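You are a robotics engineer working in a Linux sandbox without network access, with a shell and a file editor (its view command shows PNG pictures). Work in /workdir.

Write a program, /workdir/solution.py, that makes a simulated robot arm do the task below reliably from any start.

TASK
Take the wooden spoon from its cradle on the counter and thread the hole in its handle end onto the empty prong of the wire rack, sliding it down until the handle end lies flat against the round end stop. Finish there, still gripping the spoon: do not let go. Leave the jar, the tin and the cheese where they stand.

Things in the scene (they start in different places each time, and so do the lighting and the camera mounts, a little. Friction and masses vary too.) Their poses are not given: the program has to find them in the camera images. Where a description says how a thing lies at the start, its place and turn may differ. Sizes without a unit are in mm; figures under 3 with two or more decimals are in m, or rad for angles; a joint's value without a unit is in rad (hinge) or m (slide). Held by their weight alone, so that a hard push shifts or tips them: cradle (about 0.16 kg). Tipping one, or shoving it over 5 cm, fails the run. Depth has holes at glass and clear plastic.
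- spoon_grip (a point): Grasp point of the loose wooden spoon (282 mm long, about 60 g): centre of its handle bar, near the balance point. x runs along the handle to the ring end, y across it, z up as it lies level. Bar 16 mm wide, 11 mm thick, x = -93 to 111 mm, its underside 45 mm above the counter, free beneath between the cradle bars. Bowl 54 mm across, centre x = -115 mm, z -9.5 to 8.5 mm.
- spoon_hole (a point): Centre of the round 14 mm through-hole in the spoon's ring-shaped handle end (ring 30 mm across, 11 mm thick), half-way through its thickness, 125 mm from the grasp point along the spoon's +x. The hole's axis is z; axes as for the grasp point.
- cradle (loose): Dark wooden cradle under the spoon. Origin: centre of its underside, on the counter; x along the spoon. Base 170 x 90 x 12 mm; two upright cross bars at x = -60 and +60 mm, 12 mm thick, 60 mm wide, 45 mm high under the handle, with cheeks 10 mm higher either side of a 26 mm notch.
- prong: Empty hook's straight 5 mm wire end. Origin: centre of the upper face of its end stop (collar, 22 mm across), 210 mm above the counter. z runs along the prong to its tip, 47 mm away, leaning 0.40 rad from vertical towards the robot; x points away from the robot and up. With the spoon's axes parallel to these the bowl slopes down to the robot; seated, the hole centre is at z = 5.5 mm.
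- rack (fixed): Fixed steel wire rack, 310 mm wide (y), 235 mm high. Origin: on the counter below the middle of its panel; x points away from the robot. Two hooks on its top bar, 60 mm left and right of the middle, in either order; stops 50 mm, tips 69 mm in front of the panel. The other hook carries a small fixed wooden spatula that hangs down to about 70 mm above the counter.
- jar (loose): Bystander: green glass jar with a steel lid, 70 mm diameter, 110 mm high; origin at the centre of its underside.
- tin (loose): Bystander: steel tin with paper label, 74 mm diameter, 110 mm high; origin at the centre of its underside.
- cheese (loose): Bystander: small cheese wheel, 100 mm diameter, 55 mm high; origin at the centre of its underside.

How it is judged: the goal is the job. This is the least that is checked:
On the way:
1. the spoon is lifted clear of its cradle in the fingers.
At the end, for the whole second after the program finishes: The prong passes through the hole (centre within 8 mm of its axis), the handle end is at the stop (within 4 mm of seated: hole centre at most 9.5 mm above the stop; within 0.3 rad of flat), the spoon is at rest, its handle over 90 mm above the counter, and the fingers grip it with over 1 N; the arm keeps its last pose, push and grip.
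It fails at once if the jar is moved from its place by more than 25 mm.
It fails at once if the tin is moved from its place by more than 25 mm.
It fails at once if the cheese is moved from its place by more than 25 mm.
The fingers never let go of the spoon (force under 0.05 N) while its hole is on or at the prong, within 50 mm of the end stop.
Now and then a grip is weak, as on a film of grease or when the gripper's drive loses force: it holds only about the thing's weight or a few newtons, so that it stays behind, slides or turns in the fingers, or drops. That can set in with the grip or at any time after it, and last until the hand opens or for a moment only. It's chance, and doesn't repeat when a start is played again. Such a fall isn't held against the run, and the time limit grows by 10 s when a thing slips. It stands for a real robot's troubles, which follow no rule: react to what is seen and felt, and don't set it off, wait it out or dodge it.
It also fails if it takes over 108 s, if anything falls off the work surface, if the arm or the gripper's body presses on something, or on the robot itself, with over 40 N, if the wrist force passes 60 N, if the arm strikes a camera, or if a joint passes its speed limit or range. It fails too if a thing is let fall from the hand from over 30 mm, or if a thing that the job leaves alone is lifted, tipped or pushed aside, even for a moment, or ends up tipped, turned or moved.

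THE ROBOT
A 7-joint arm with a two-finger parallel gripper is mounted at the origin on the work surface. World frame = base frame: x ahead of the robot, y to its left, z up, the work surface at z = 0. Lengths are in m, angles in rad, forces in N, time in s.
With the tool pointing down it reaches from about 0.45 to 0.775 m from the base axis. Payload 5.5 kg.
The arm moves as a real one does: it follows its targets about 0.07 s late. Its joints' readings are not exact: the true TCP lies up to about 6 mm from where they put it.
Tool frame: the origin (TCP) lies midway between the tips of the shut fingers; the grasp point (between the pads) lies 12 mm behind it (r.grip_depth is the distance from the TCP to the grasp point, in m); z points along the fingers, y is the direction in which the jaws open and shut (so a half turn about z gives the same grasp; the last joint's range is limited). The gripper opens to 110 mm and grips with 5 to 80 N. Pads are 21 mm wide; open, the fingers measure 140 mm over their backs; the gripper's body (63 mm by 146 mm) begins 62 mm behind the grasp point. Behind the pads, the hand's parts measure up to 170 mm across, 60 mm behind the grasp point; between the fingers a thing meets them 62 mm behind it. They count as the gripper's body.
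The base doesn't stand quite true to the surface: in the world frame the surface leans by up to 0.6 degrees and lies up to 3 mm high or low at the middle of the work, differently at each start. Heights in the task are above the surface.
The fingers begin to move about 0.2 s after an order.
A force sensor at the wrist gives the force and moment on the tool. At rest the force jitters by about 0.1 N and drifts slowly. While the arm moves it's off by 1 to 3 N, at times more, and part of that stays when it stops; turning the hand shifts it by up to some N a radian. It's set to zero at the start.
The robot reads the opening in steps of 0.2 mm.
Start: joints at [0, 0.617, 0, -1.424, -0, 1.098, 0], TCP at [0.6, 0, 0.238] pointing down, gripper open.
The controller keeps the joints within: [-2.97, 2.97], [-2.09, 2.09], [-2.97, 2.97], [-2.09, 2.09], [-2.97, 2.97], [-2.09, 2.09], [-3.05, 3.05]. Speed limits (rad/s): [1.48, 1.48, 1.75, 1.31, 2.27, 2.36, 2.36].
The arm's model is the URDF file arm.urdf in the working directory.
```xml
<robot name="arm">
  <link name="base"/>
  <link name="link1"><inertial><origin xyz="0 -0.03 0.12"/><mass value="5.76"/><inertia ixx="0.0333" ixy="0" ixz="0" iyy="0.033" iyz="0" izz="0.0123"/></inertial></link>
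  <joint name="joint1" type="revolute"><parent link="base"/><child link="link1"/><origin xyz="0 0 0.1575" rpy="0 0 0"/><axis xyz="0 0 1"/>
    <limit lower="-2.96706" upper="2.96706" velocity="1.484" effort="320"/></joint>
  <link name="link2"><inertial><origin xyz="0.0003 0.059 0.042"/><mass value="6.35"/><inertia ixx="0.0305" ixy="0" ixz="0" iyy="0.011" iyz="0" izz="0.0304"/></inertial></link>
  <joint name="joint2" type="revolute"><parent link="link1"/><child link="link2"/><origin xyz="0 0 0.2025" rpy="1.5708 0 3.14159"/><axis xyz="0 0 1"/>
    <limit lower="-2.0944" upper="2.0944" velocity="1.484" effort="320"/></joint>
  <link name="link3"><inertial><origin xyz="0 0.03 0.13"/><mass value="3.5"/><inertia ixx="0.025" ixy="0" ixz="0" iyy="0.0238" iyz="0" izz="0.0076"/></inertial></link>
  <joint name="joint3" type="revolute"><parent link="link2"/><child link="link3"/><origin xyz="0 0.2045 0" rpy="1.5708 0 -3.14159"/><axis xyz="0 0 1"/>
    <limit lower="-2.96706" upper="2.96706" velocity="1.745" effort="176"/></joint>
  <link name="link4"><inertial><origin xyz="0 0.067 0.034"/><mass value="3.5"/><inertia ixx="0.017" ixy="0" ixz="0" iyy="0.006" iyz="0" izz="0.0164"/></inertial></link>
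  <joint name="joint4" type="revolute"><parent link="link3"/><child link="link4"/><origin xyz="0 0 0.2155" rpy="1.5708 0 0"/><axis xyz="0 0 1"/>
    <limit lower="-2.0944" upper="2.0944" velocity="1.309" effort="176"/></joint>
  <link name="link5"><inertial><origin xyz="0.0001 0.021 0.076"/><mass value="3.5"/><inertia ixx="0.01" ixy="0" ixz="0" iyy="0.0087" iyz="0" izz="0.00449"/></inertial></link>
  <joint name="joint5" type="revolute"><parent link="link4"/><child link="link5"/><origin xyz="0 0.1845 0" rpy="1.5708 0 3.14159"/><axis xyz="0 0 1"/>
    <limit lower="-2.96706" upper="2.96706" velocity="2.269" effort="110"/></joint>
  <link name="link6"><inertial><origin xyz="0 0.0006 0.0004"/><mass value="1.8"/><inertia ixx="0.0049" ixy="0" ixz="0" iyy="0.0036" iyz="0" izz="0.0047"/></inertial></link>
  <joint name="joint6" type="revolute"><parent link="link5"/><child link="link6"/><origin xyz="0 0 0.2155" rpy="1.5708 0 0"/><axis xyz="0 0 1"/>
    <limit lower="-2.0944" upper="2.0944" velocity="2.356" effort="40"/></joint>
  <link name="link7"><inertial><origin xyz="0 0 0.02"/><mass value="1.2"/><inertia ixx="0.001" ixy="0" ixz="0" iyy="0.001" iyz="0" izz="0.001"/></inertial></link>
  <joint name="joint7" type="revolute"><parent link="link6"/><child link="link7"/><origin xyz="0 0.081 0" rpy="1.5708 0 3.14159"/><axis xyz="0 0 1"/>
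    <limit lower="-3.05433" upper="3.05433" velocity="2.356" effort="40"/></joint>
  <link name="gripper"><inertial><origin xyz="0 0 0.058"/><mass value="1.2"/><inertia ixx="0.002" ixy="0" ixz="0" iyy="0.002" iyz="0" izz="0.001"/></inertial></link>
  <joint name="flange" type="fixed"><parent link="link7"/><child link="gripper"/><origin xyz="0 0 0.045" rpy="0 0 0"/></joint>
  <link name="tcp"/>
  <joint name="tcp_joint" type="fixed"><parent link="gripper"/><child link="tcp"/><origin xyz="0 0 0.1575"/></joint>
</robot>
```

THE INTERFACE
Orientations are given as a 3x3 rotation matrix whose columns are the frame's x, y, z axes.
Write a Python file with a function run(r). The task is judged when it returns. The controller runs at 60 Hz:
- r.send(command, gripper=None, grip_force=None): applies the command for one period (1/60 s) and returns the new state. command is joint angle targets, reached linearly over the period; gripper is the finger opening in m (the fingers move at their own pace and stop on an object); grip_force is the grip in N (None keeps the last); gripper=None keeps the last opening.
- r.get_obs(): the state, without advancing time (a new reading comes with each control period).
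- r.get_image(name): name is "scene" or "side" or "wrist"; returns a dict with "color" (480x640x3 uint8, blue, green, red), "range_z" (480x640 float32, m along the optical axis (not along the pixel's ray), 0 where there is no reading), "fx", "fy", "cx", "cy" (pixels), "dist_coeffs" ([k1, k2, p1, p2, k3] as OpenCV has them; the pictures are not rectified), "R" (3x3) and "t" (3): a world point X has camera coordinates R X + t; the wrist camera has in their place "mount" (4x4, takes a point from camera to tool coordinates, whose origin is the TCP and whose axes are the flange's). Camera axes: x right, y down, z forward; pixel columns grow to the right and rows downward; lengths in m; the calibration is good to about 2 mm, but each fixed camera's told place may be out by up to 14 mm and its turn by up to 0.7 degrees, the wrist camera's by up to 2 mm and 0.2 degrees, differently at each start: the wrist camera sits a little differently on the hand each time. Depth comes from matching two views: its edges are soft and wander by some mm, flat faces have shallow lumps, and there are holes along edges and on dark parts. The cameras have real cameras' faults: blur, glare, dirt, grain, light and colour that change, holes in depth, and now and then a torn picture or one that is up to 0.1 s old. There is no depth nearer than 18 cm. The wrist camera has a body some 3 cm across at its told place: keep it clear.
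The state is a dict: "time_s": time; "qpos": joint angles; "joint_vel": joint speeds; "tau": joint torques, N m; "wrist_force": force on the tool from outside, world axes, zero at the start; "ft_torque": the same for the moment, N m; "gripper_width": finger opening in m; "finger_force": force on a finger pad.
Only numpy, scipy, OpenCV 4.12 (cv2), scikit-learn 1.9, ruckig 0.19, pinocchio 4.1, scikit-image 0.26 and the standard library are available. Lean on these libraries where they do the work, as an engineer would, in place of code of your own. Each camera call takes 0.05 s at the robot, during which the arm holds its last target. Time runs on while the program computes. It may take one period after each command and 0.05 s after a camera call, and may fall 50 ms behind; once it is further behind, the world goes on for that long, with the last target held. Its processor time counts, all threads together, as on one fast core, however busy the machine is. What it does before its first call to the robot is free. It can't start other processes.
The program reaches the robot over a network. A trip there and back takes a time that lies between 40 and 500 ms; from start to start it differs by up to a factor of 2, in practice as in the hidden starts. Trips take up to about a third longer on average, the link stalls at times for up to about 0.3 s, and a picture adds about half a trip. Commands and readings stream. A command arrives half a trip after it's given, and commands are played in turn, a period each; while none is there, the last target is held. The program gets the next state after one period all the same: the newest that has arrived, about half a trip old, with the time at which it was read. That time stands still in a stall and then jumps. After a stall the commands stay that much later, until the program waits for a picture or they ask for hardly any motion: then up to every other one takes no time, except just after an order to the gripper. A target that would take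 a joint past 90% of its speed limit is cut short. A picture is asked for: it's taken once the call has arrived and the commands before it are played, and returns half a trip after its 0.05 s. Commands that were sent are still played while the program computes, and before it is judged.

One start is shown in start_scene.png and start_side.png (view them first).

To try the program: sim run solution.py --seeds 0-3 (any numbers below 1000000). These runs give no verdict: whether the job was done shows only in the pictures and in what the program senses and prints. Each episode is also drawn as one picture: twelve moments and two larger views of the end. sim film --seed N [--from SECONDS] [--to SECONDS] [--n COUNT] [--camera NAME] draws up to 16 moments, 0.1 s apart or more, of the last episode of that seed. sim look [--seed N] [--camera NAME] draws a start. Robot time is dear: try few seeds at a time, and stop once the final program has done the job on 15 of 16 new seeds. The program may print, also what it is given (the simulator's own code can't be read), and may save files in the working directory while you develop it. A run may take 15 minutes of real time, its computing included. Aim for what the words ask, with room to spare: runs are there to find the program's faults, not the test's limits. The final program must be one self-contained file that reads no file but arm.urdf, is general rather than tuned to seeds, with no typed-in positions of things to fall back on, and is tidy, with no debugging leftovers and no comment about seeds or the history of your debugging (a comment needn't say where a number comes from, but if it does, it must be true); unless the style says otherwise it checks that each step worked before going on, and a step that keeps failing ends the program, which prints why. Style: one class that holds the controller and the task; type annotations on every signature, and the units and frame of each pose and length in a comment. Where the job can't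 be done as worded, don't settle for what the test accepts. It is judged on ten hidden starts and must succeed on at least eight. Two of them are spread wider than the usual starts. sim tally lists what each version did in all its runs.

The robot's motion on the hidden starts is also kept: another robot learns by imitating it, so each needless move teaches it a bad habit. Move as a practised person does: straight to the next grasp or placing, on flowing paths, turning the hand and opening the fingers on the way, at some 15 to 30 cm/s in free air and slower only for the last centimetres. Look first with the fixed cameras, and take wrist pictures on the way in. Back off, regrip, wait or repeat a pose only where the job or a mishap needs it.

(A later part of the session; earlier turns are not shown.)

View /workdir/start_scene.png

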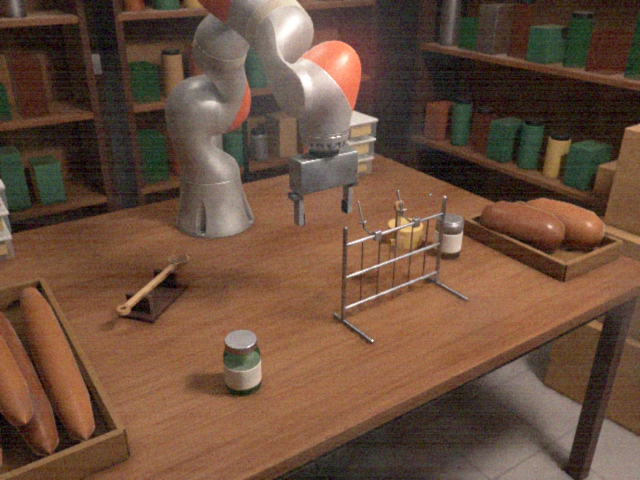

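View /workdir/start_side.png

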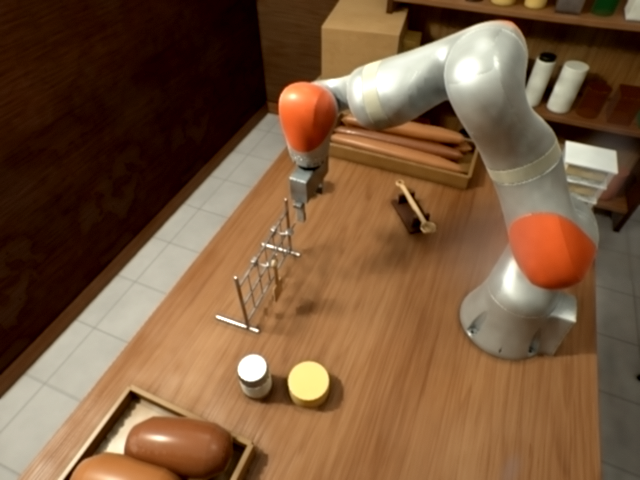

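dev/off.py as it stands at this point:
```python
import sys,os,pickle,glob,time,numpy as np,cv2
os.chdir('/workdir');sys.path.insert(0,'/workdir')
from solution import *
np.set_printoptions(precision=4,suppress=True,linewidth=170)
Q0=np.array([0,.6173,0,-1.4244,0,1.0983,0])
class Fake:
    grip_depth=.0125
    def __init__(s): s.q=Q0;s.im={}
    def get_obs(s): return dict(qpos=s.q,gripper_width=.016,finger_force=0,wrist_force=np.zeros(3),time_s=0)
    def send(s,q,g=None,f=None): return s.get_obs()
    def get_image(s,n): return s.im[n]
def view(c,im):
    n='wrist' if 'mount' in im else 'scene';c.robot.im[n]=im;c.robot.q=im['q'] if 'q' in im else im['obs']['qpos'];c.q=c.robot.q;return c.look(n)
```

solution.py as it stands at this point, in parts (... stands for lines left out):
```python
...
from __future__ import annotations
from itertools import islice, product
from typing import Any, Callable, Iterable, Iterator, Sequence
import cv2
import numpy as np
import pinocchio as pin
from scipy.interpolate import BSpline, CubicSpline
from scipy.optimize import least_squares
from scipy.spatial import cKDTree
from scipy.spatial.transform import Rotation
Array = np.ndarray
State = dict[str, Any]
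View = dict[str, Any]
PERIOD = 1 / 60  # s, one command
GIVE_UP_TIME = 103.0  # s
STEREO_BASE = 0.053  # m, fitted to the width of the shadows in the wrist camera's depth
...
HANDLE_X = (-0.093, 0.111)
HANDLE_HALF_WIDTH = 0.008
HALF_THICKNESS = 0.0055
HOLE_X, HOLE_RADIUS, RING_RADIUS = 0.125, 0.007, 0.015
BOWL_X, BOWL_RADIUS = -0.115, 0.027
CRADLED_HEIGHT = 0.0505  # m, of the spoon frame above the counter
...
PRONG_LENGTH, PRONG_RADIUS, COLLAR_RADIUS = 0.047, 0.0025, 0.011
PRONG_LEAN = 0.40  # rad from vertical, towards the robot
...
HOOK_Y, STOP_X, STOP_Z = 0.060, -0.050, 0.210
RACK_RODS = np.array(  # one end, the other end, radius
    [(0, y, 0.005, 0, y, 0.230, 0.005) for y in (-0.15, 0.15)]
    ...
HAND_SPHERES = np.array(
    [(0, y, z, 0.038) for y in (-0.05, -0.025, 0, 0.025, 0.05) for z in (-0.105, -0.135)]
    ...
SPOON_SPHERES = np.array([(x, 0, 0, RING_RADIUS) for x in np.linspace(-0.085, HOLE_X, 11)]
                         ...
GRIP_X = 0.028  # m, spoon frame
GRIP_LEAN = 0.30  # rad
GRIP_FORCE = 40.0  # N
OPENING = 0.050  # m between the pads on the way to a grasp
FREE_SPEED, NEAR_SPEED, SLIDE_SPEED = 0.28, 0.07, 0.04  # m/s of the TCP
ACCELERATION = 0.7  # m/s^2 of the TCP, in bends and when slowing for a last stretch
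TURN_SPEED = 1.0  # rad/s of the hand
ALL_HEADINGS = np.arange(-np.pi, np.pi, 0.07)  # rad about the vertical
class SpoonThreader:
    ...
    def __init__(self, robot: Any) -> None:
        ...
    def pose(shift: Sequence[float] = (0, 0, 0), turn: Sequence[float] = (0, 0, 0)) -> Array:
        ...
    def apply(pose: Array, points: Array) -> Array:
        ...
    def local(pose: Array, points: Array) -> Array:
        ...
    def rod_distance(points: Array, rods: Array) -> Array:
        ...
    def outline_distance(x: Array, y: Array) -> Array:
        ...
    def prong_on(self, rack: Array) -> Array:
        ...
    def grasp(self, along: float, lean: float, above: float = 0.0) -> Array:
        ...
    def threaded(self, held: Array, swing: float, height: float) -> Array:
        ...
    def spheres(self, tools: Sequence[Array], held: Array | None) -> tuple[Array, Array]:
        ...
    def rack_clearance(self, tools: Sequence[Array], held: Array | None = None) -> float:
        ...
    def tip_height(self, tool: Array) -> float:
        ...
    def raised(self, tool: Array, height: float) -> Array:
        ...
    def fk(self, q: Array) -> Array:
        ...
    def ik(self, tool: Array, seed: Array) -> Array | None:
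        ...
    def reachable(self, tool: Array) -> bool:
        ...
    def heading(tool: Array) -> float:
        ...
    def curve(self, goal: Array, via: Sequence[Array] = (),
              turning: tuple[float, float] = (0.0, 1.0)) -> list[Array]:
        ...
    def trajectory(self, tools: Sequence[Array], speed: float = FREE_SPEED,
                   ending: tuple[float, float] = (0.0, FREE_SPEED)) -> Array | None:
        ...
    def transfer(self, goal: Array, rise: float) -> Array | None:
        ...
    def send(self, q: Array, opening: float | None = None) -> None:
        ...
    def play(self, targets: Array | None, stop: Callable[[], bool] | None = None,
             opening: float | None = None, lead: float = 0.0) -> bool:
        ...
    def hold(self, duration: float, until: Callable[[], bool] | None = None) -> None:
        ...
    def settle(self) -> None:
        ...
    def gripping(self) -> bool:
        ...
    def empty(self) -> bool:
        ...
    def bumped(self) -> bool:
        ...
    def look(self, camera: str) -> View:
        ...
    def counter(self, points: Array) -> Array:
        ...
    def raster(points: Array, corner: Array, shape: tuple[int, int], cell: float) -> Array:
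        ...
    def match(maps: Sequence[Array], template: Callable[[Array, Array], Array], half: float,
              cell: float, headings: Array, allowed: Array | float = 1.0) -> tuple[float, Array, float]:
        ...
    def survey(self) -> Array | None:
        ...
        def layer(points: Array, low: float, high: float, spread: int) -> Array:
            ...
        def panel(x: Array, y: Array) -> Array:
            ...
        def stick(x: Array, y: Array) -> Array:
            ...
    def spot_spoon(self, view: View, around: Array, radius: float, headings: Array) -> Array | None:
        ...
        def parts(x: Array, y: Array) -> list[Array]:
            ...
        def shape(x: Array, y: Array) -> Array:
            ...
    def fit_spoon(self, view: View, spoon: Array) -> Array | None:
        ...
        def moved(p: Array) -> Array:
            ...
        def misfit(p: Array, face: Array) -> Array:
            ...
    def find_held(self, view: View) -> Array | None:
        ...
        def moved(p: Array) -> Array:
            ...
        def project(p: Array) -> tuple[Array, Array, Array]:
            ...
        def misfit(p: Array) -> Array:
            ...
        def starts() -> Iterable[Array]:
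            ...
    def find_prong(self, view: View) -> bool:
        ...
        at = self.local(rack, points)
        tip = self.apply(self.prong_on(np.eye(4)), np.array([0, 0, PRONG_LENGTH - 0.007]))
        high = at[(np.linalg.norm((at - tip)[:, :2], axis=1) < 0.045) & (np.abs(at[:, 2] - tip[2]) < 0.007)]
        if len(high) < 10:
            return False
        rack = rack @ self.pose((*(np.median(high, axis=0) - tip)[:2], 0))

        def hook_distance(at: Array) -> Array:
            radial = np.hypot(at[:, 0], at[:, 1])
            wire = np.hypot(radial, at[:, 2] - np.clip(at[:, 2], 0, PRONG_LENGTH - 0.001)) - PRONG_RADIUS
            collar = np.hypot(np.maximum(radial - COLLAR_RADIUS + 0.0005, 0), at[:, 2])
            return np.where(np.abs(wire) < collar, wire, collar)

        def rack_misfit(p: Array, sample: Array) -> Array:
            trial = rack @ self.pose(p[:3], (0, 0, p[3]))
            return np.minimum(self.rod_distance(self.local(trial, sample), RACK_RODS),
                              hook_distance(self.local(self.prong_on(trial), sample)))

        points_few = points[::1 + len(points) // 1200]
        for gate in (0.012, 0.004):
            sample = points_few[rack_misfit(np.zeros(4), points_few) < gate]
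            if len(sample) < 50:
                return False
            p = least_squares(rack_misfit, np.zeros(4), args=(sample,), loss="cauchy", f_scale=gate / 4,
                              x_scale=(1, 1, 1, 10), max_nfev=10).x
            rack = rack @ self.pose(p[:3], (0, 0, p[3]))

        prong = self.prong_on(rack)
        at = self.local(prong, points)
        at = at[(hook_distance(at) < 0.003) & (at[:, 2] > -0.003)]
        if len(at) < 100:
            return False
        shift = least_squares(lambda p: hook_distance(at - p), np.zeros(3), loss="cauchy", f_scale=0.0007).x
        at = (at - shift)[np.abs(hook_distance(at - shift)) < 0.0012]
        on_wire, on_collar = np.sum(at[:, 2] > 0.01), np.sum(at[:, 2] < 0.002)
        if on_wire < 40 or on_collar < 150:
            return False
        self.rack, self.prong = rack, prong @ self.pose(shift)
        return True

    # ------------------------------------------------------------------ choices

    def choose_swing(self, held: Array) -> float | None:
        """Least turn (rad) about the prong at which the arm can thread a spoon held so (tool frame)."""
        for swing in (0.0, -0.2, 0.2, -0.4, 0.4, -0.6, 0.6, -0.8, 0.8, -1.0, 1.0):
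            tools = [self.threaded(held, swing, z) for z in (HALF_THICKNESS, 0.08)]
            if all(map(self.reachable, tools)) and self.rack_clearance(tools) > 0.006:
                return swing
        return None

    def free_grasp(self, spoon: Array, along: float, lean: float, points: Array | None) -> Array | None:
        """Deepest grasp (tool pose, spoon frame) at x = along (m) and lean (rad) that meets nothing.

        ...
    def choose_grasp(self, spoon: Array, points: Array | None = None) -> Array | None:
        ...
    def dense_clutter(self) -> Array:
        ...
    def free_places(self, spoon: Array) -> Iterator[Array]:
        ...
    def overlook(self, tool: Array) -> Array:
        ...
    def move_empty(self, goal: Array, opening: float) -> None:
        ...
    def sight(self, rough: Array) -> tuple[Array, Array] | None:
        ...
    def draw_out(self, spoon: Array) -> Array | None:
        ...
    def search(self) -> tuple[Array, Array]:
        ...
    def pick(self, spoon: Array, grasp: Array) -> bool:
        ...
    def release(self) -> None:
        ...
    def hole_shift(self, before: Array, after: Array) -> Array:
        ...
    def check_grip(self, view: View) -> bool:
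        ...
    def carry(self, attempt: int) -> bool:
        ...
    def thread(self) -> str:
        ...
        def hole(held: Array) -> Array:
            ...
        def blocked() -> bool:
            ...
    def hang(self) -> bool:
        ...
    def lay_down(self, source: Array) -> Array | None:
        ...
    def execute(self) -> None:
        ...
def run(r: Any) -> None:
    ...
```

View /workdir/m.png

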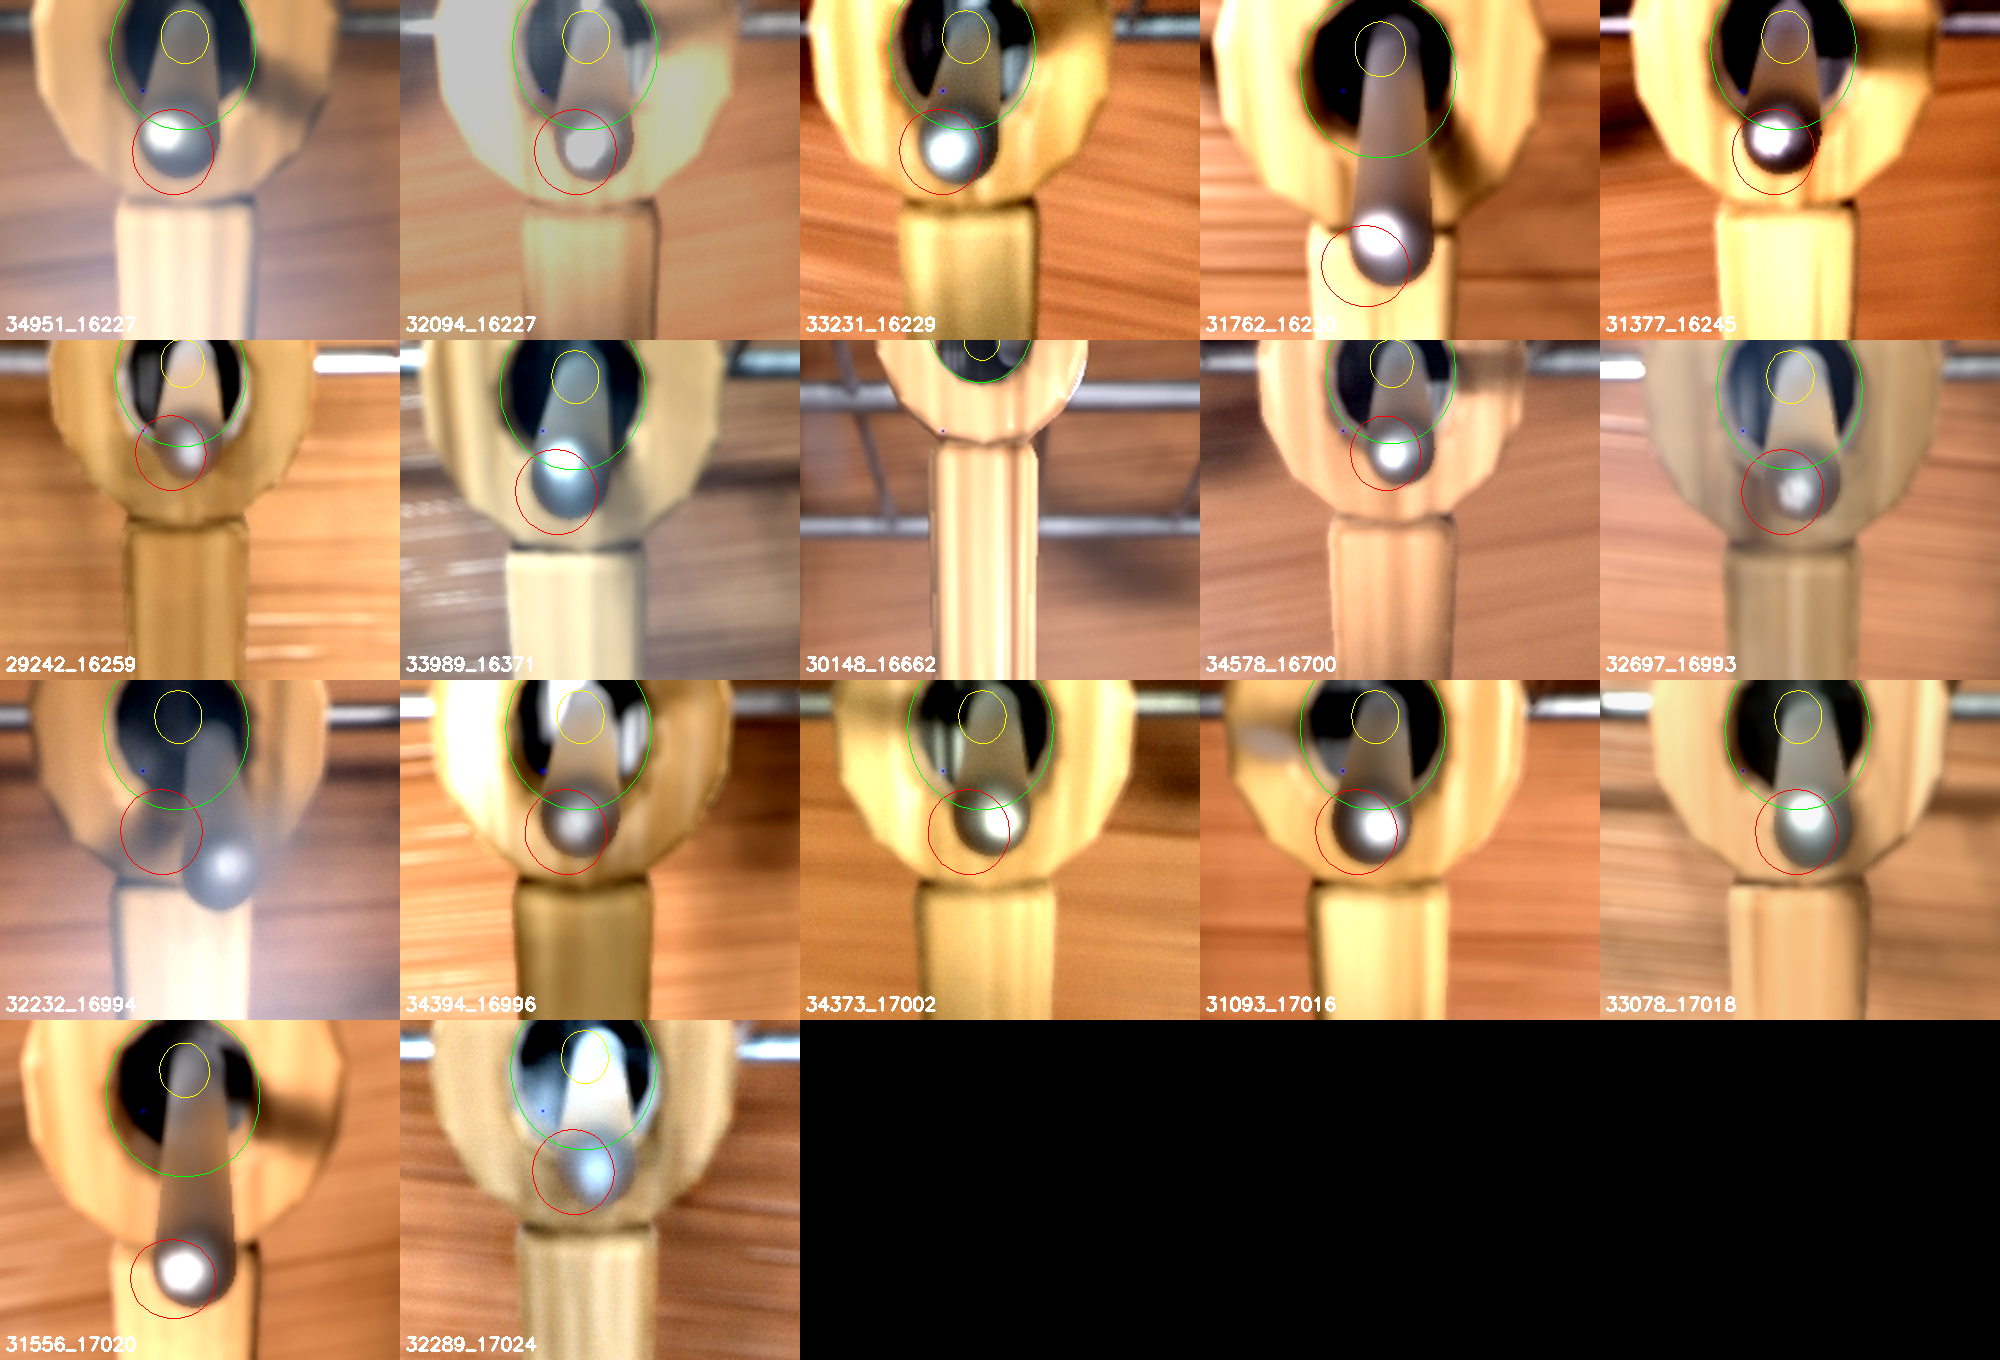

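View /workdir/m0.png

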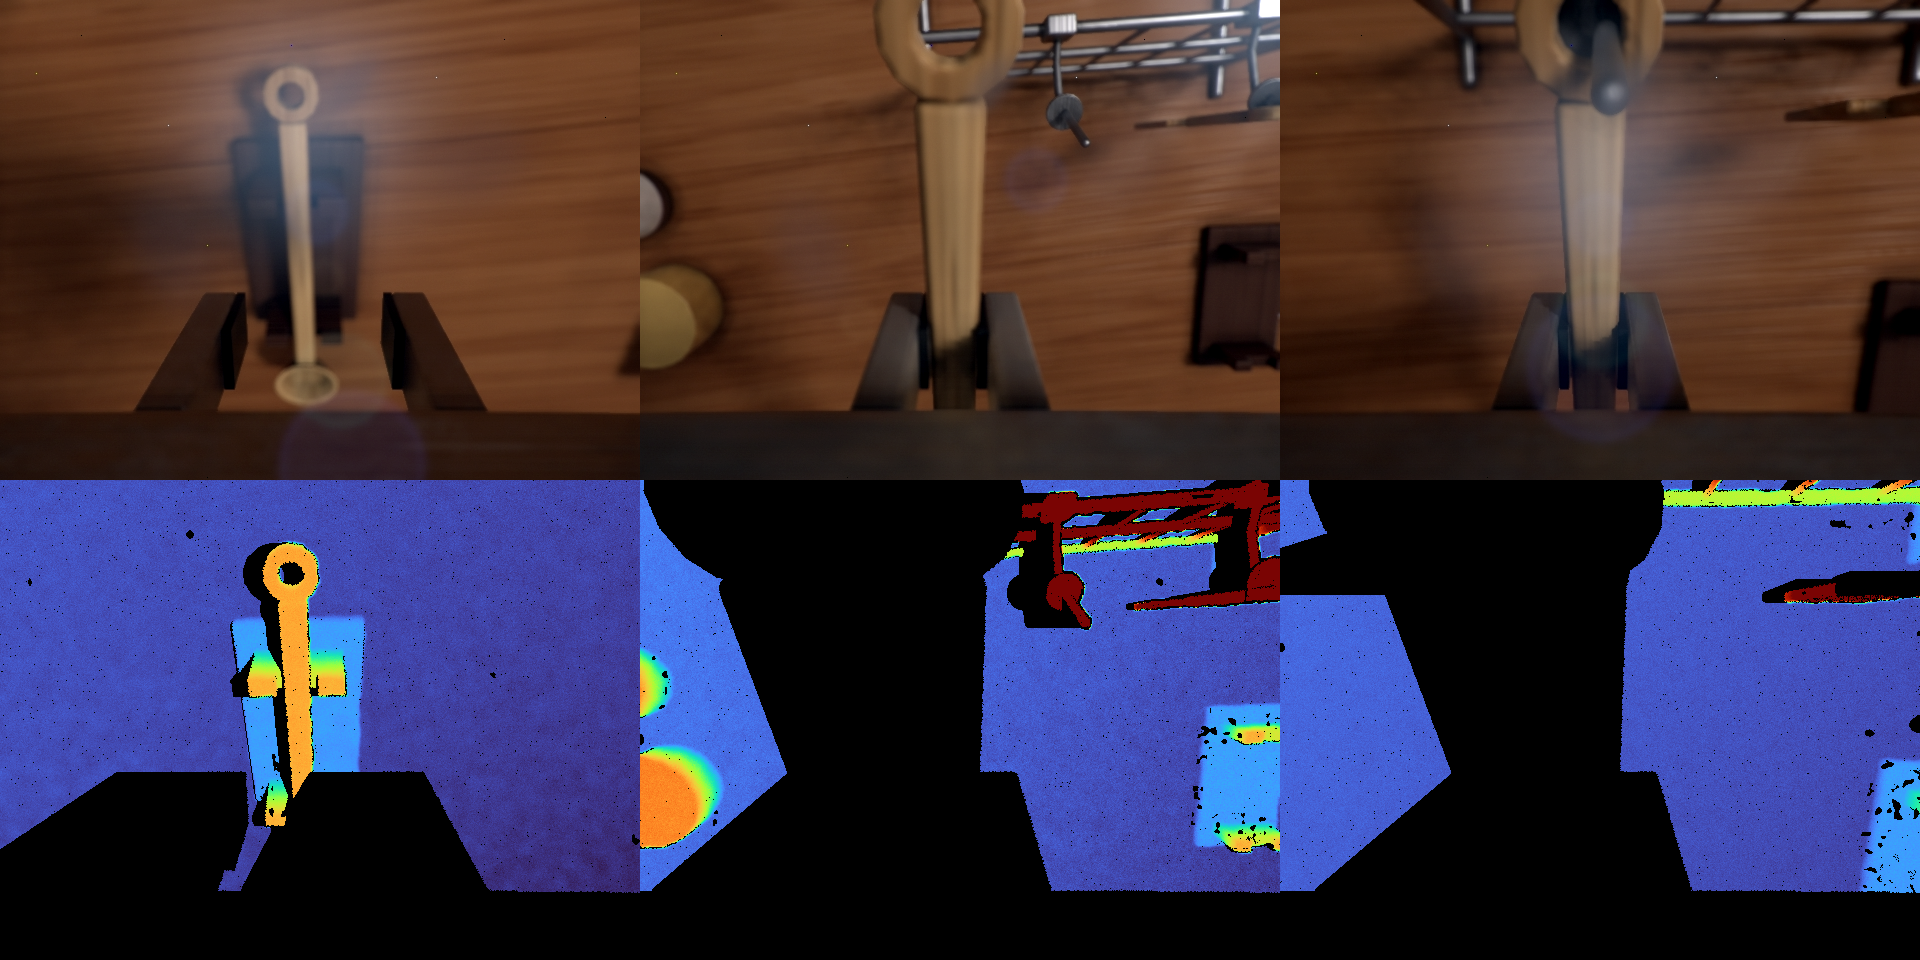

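```bash
cd /workdir/dev; cat > t11.py <<'E'
from off import *
for f in sorted(glob.glob('data/r_*'),key=os.path.getmtime)[-8:]:
    d=pickle.load(open(f,'rb'));c=SpoonThreader(Fake())
    p=[p for p in d['pics'] if p['held'] is not None][0];i=p['i'];L=d['log'];P=c.fk(p['q'])[:3,3]
    print(f,'state err',np.linalg.norm(c.fk(p['obs']['qpos'])[:3,3]-P)*1e3,'dt',p['obs']['time_s']-L[i-1][2]['time_s'],'cmd',np.array([np.linalg.norm(c.fk(l[0])[:3,3]-P)*1e3 for l in L[i-24:i-8:2]]).round(2))
    v=view(c,p);c.rack=p['rack'];c.hook_y=p['hook_y'];o=[]
    for k in range(3):
        c.find_prong(v);o.append(np.r_[c.prong[:3,3]*1e3,np.arctan2(c.rack[1,0],c.rack[0,0])])
    print(np.array(o).round(3))
    if '32232' in f:
        w=view(c,d['pics'][-1]);Lr=c.local(c.rack,w['points']);m=Lr[(abs(Lr[:,2]-.037)<.004)&(abs(Lr[:,0])<.02)];print('low bar in last pic',np.median(m,0))
        Lr=c.local(c.rack,v['points']);m=Lr[(abs(Lr[:,2]-.037)<.004)&(abs(Lr[:,0])<.02)];print('low bar in watch pic',np.median(m,0))
        print([round(l[2]['time_s'],3) for l in L[i-40:i]])
E
python t11.py
```

```text
data/r_32697_16993.pkl state err 0.025779913704761973 dt 0.47499999999999964 cmd [4.64 2.51 1.18 0.45 0.12 0.02 0.   0.  ]
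[[582.769 -61.809 210.954   0.101]
 [582.769 -61.809 210.954   0.101]
 [582.769 -61.809 210.954   0.101]]
data/r_32232_16994.pkl state err 0.022440749332872673 dt 0.7249999999999996 cmd [5.12 2.83 1.37 0.55 0.16 0.03 0.   0.  ]
[[611.923  21.144 210.819  -0.06 ]
 [611.924  21.145 210.819  -0.06 ]
 [611.924  21.145 210.819  -0.06 ]]
low bar in last pic [-0.0009 -0.0514  0.0379]
low bar in watch pic [-0.0006 -0.0459  0.0382]
[8.275, 8.275, 8.292, 8.325, 8.342, 8.358, 8.375, 8.392, 8.408, 8.425, 8.45, 8.467, 8.483, 8.5, 8.517, 8.525, 8.542, 8.567, 8.567, 8.583, 8.617, 8.633, 8.65, 8.667, 8.675, 8.692, 8.717, 8.725, 8.742, 8.767, 8.775, 8.792, 8.808, 8.817, 8.833, 8.867, 8.883, 8.892, 8.908, 8.925]
data/r_34394_16996.pkl state err 0.033519063159728975 dt 0.6417000000000002 cmd [5.36 3.   1.47 0.6  0.18 0.03 0.   0.  ]
[[574.064 230.804 211.821  -0.087]
 [574.063 230.803 211.821  -0.087]
 [574.063 230.803 211.821  -0.087]]
data/r_34373_17002.pkl state err 0.033785508457817595 dt 0.6750000000000007 cmd [5.73 3.24 1.62 0.68 0.21 0.04 0.   0.  ]
[[604.937 166.281 211.93    0.075]
 [604.937 166.281 211.93    0.075]
 [604.937 166.281 211.93    0.075]]
data/r_31093_17016.pkl state err 0.024160800748787428 dt 0.6833000000000009 cmd [5.36 3.   1.47 0.6  0.18 0.03 0.   0.  ]
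[[635.931  98.015 212.412   0.021]
 [635.931  98.015 212.412   0.021]
 [635.931  98.015 212.412   0.021]]
data/r_33078_17018.pkl state err 0.02243260784418399 dt 0.8416999999999994 cmd [5.62 3.17 1.58 0.65 0.2  0.04 0.   0.  ]
[[588.966 -53.463 215.524   0.103]
 [588.966 -53.463 215.524   0.103]
 [588.966 -53.463 215.524   0.103]]
data/r_31556_17020.pkl state err 0.025386906897722473 dt 0.6582999999999988 cmd [4.69 2.54 1.2  0.46 0.12 0.02 0.   0.  ]
[[647.654  32.493 213.541  -0.166]
 [647.654  32.494 213.541  -0.166]
 [647.654  32.494 213.541  -0.166]]
data/r_32289_17024.pkl state err 0.021645774968967017 dt 0.4499999999999993 cmd [4.8  2.62 1.24 0.48 0.13 0.02 0.   0.  ]
[[607.399  96.969 210.766   0.105]
 [607.399  96.969 210.766   0.105]
 [607.399  96.969 210.766   0.105]]
```

```bash
cd /workdir/dev; cat > t12.py <<'E'
from off import *
d=pickle.load(open(glob.glob('data/*32232_16994*')[0],'rb'));c=SpoonThreader(Fake());c.hook_y=.06
img=np.zeros((1000,1900,3),'u1')
for k,p in enumerate(d['pics'][3:]):
    v=view(c,p);L=c.local(d['rack'],v['points'][v['off_edges']]);L=L[L[:,2]>.02]
    u=(500-L[:,1]*4500).astype(int);w=(100-L[:,0]*4500).astype(int);m=(u>=0)&(u<1900)&(w>=0)&(w<1000);img[w[m],u[m],2-k]=255
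pt=c.local(d['rack'],c.apply(d['prong'],np.array([[0,0,0],[0,0,.047]])))
for q in pt: cv2.circle(img,(int(500-q[1]*4500),int(100-q[0]*4500)),11,(255,255,0),2)
cv2.imwrite('m.png',img)
v=view(c,d['pics'][3]);im=v['color'].copy();im=cv2.resize(im[:200,340:540],None,fx=5,fy=5,interpolation=cv2.INTER_CUBIC);im=np.clip(im*2.,0,255).astype('u1')
z=cv2.resize(cv2.applyColorMap(((v['range_z'][:200,340:540]-.19)*3000).clip(0,255).astype('u1'),cv2.COLORMAP_TURBO),None,fx=5,fy=5,interpolation=0)
a=np.linspace(0,6.28,30);C=lambda r,z:np.c_[r*np.cos(a),r*np.sin(a),np.full(30,z)]
for X in (C(.011,0),C(.0025,.0465)):
    px=cv2.projectPoints(c.local(v['pose'],c.apply(d['prong'],X)),np.zeros(3),np.zeros(3),v['matrix'],v['dist_coeffs'])[0][:,0]
    for I in (im,z):cv2.polylines(I,[((px-(340,0)+.5)*5).astype('i4')],True,(255,255,255),1)
cv2.imwrite('m0.png',np.hstack([im,z]))
E
python t12.py
```

View /workdir/m.png

View /workdir/m0.png

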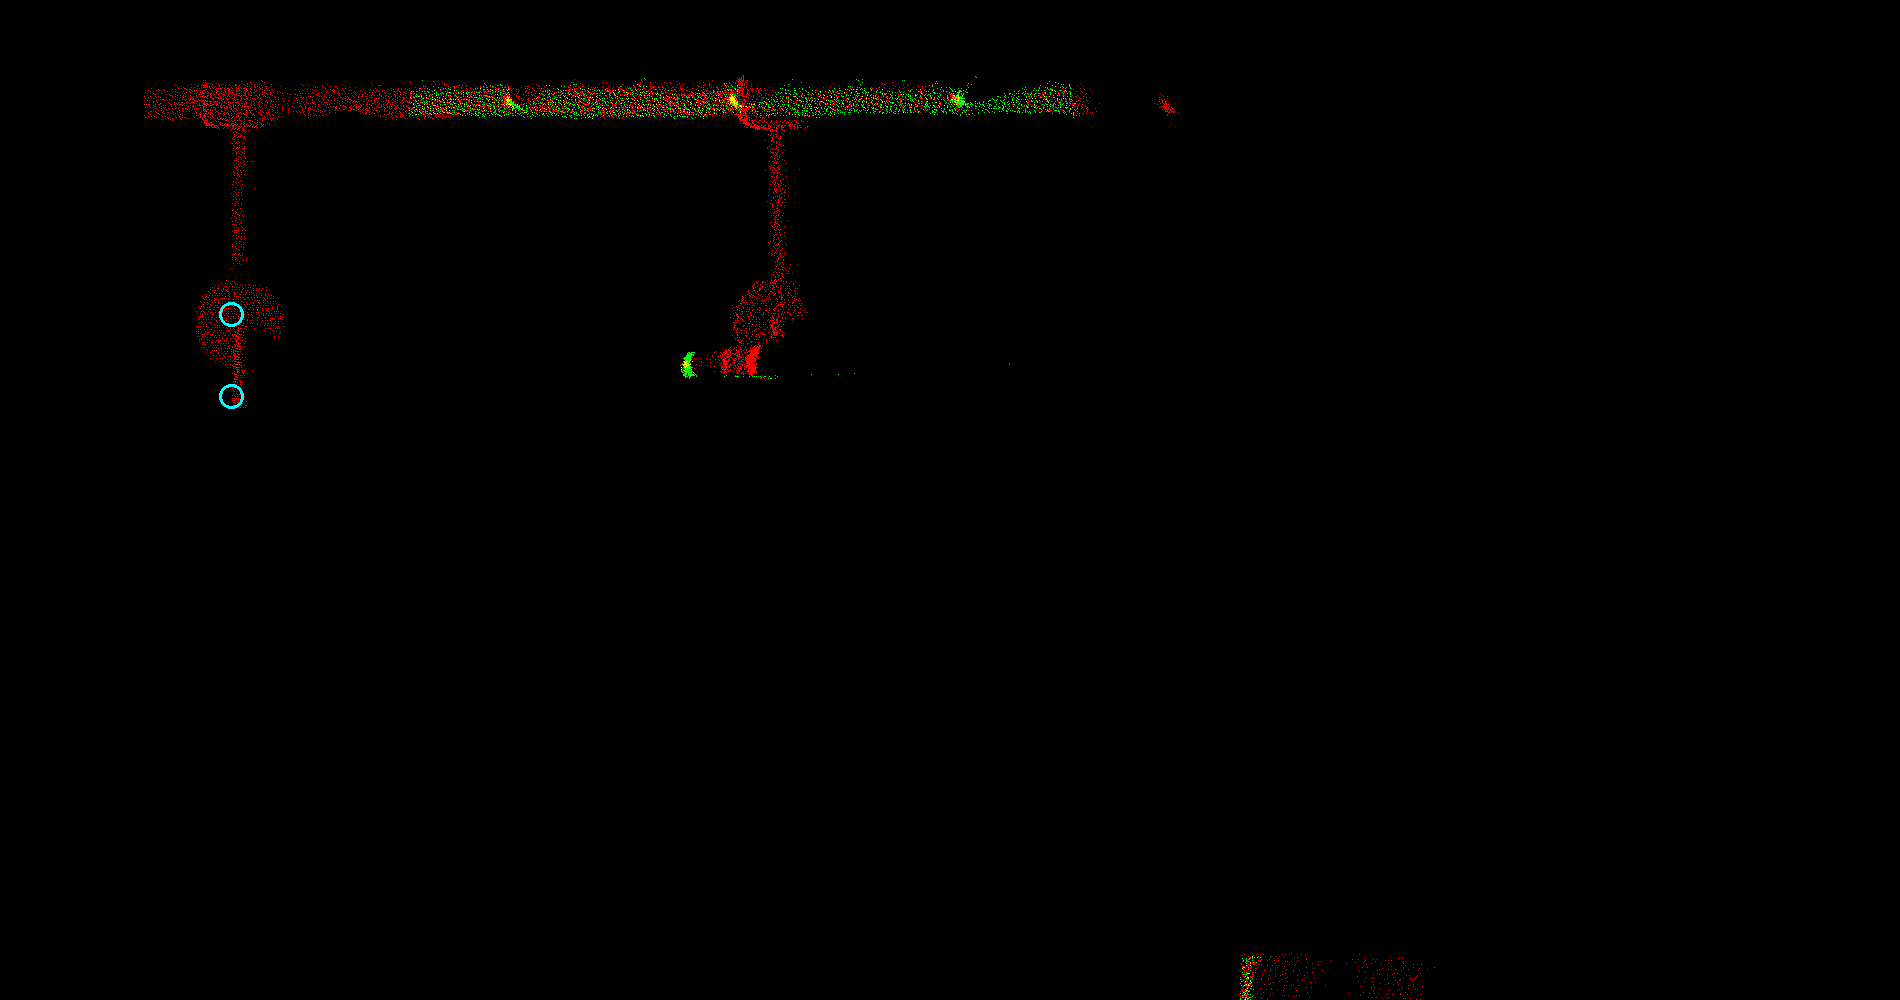

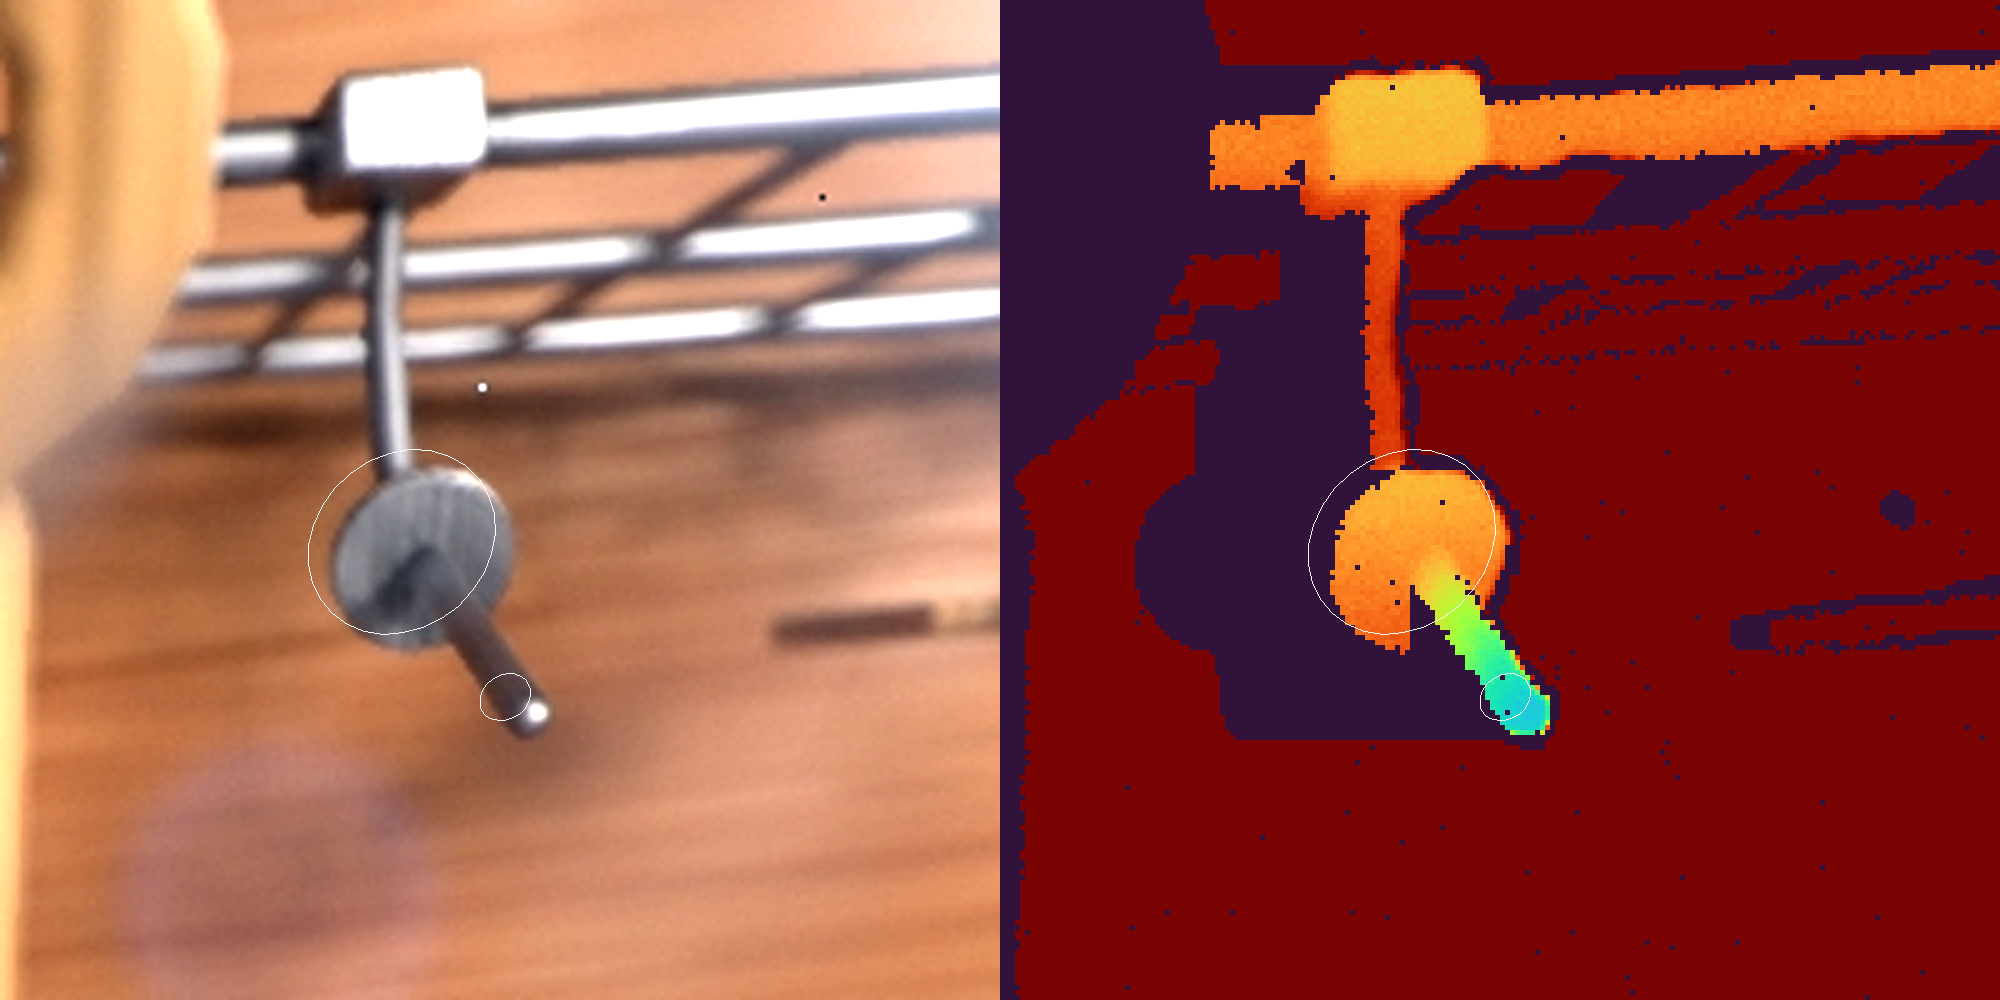

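```bash
cd /workdir; python - <<'E'
s=open('solution.py').read()
def sub(a,b,new):
    global s
    i=s.index(a);j=s.index(b,i);s=s[:i]+new+s[j:]
sub('''        def hook_distance''','''    # ------------------------------------------------------------------ choices''','''        def rack_misfit(p: Array, sample: Array) -> Array:
            return self.rod_distance(self.local(rack @ self.pose(p[:3], (0, 0, p[3])), sample), RACK_RODS)

        few = points[::1 + len(points) // 1200]
        few = few[self.local(rack, few)[:, 0] > STOP_X + 0.015]
        for gate in (0.012, 0.004):
            sample = few[rack_misfit(np.zeros(4), few) < gate]
            if len(sample) < 50:
                return False
            p = least_squares(rack_misfit, np.zeros(4), args=(sample,), loss="cauchy", f_scale=gate / 4,
                              x_scale=(1, 1, 1, 10), max_nfev=10).x
            rack = rack @ self.pose(p[:3], (0, 0, p[3]))

        # The rack gives the prong's direction; its own wire and collar give its place.
        prong = self.prong_on(rack)
        facing = self.local(prong, view["pose"][:3, 3])[:2]
        facing *= np.pi / 4 * PRONG_RADIUS / np.linalg.norm(facing)  # middle of the wire's visible half

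        def hook_misfit(p: Array, wire: Array, collar: Array) -> Array:
            outside = np.maximum(np.linalg.norm(collar[:, :2] - p[:2], axis=1) - COLLAR_RADIUS + 0.001, 0)
            return np.r_[0.4 * (wire[:, :2] - p[:2] - facing).ravel(), outside, collar[:, 2] - p[2]]

        for gate in (0.012, 0.005, 0.002):
            at = self.local(prong, points)
            radial = np.hypot(at[:, 0], at[:, 1])
            wire = at[(radial < PRONG_RADIUS + gate) & (at[:, 2] > 0.008) & (at[:, 2] < PRONG_LENGTH - 0.003)]
            collar = at[(radial < COLLAR_RADIUS + gate) & (np.abs(at[:, 2]) < min(gate, 0.004))]
            if len(wire) < 40 or len(collar) < 150:
                return False
            prong = prong @ self.pose(least_squares(hook_misfit, np.zeros(3), args=(wire, collar),
                                                    loss="soft_l1", f_scale=0.001).x)
        self.prong, self.rack = prong, prong @ np.linalg.inv(self.prong_on(np.eye(4)))
        return True

''')
open('solution.py','w').write(s)
E
cd dev; python - <<'E'
s=open('t10.py').read()
s=s.replace("    im=np.clip(im*","""    w=[x for x in d['pics'][:-1] if x['held'] is not None][-1];c.rack=w['rack'];c.hook_y=w['hook_y'];ok=c.find_prong(view(c,w));print(f,ok,(c.local(d['prong'],c.prong[:3,3])*1e3).round(1),(np.arctan2(c.rack[1,0],c.rack[0,0])-np.arctan2(d['rack'][1,0],d['rack'][0,0])).round(3));d['prong']=c.prong;c.q=p['q']
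    im=np.clip(im*""")
open('t13.py','w').write(s)
E
python t13.py 20
```

View /workdir/m.png

```text
data/r_34951_16227.pkl True [0.2 0.5 0. ] -0.0
data/r_32094_16227.pkl True [0.2 0.5 0. ] 0.0
data/r_33231_16229.pkl True [0.4 0.3 0. ] 0.0
data/r_31762_16230.pkl True [ 0.5  0.3 -0. ] 0.003
data/r_31377_16245.pkl True [0.4 0.6 0. ] -0.0
data/r_29242_16259.pkl True [0.3 0.3 0. ] 0.004
data/r_33989_16371.pkl True [0.4 0.6 0. ] 0.001
data/r_30148_16662.pkl True [-0.9 -3.6  0. ] 0.003
data/r_34578_16700.pkl True [0.3 0.3 0. ] 0.0
data/r_32697_16993.pkl True [0.4 0.5 0.1] 0.0
data/r_32232_16994.pkl True [-2.5 -2.5 -0. ] 0.003
data/r_34394_16996.pkl True [0.3 0.3 0. ] 0.003
data/r_34373_17002.pkl True [0.6 0.1 0. ] 0.003
data/r_31093_17016.pkl True [0.3 0.3 0. ] 0.0
data/r_33078_17018.pkl True [0.3 0.4 0.1] -0.0
data/r_31556_17020.pkl True [0.2 0.4 0.1] 0.003
data/r_32289_17024.pkl True [0.4 0.2 0. ] 0.0
```

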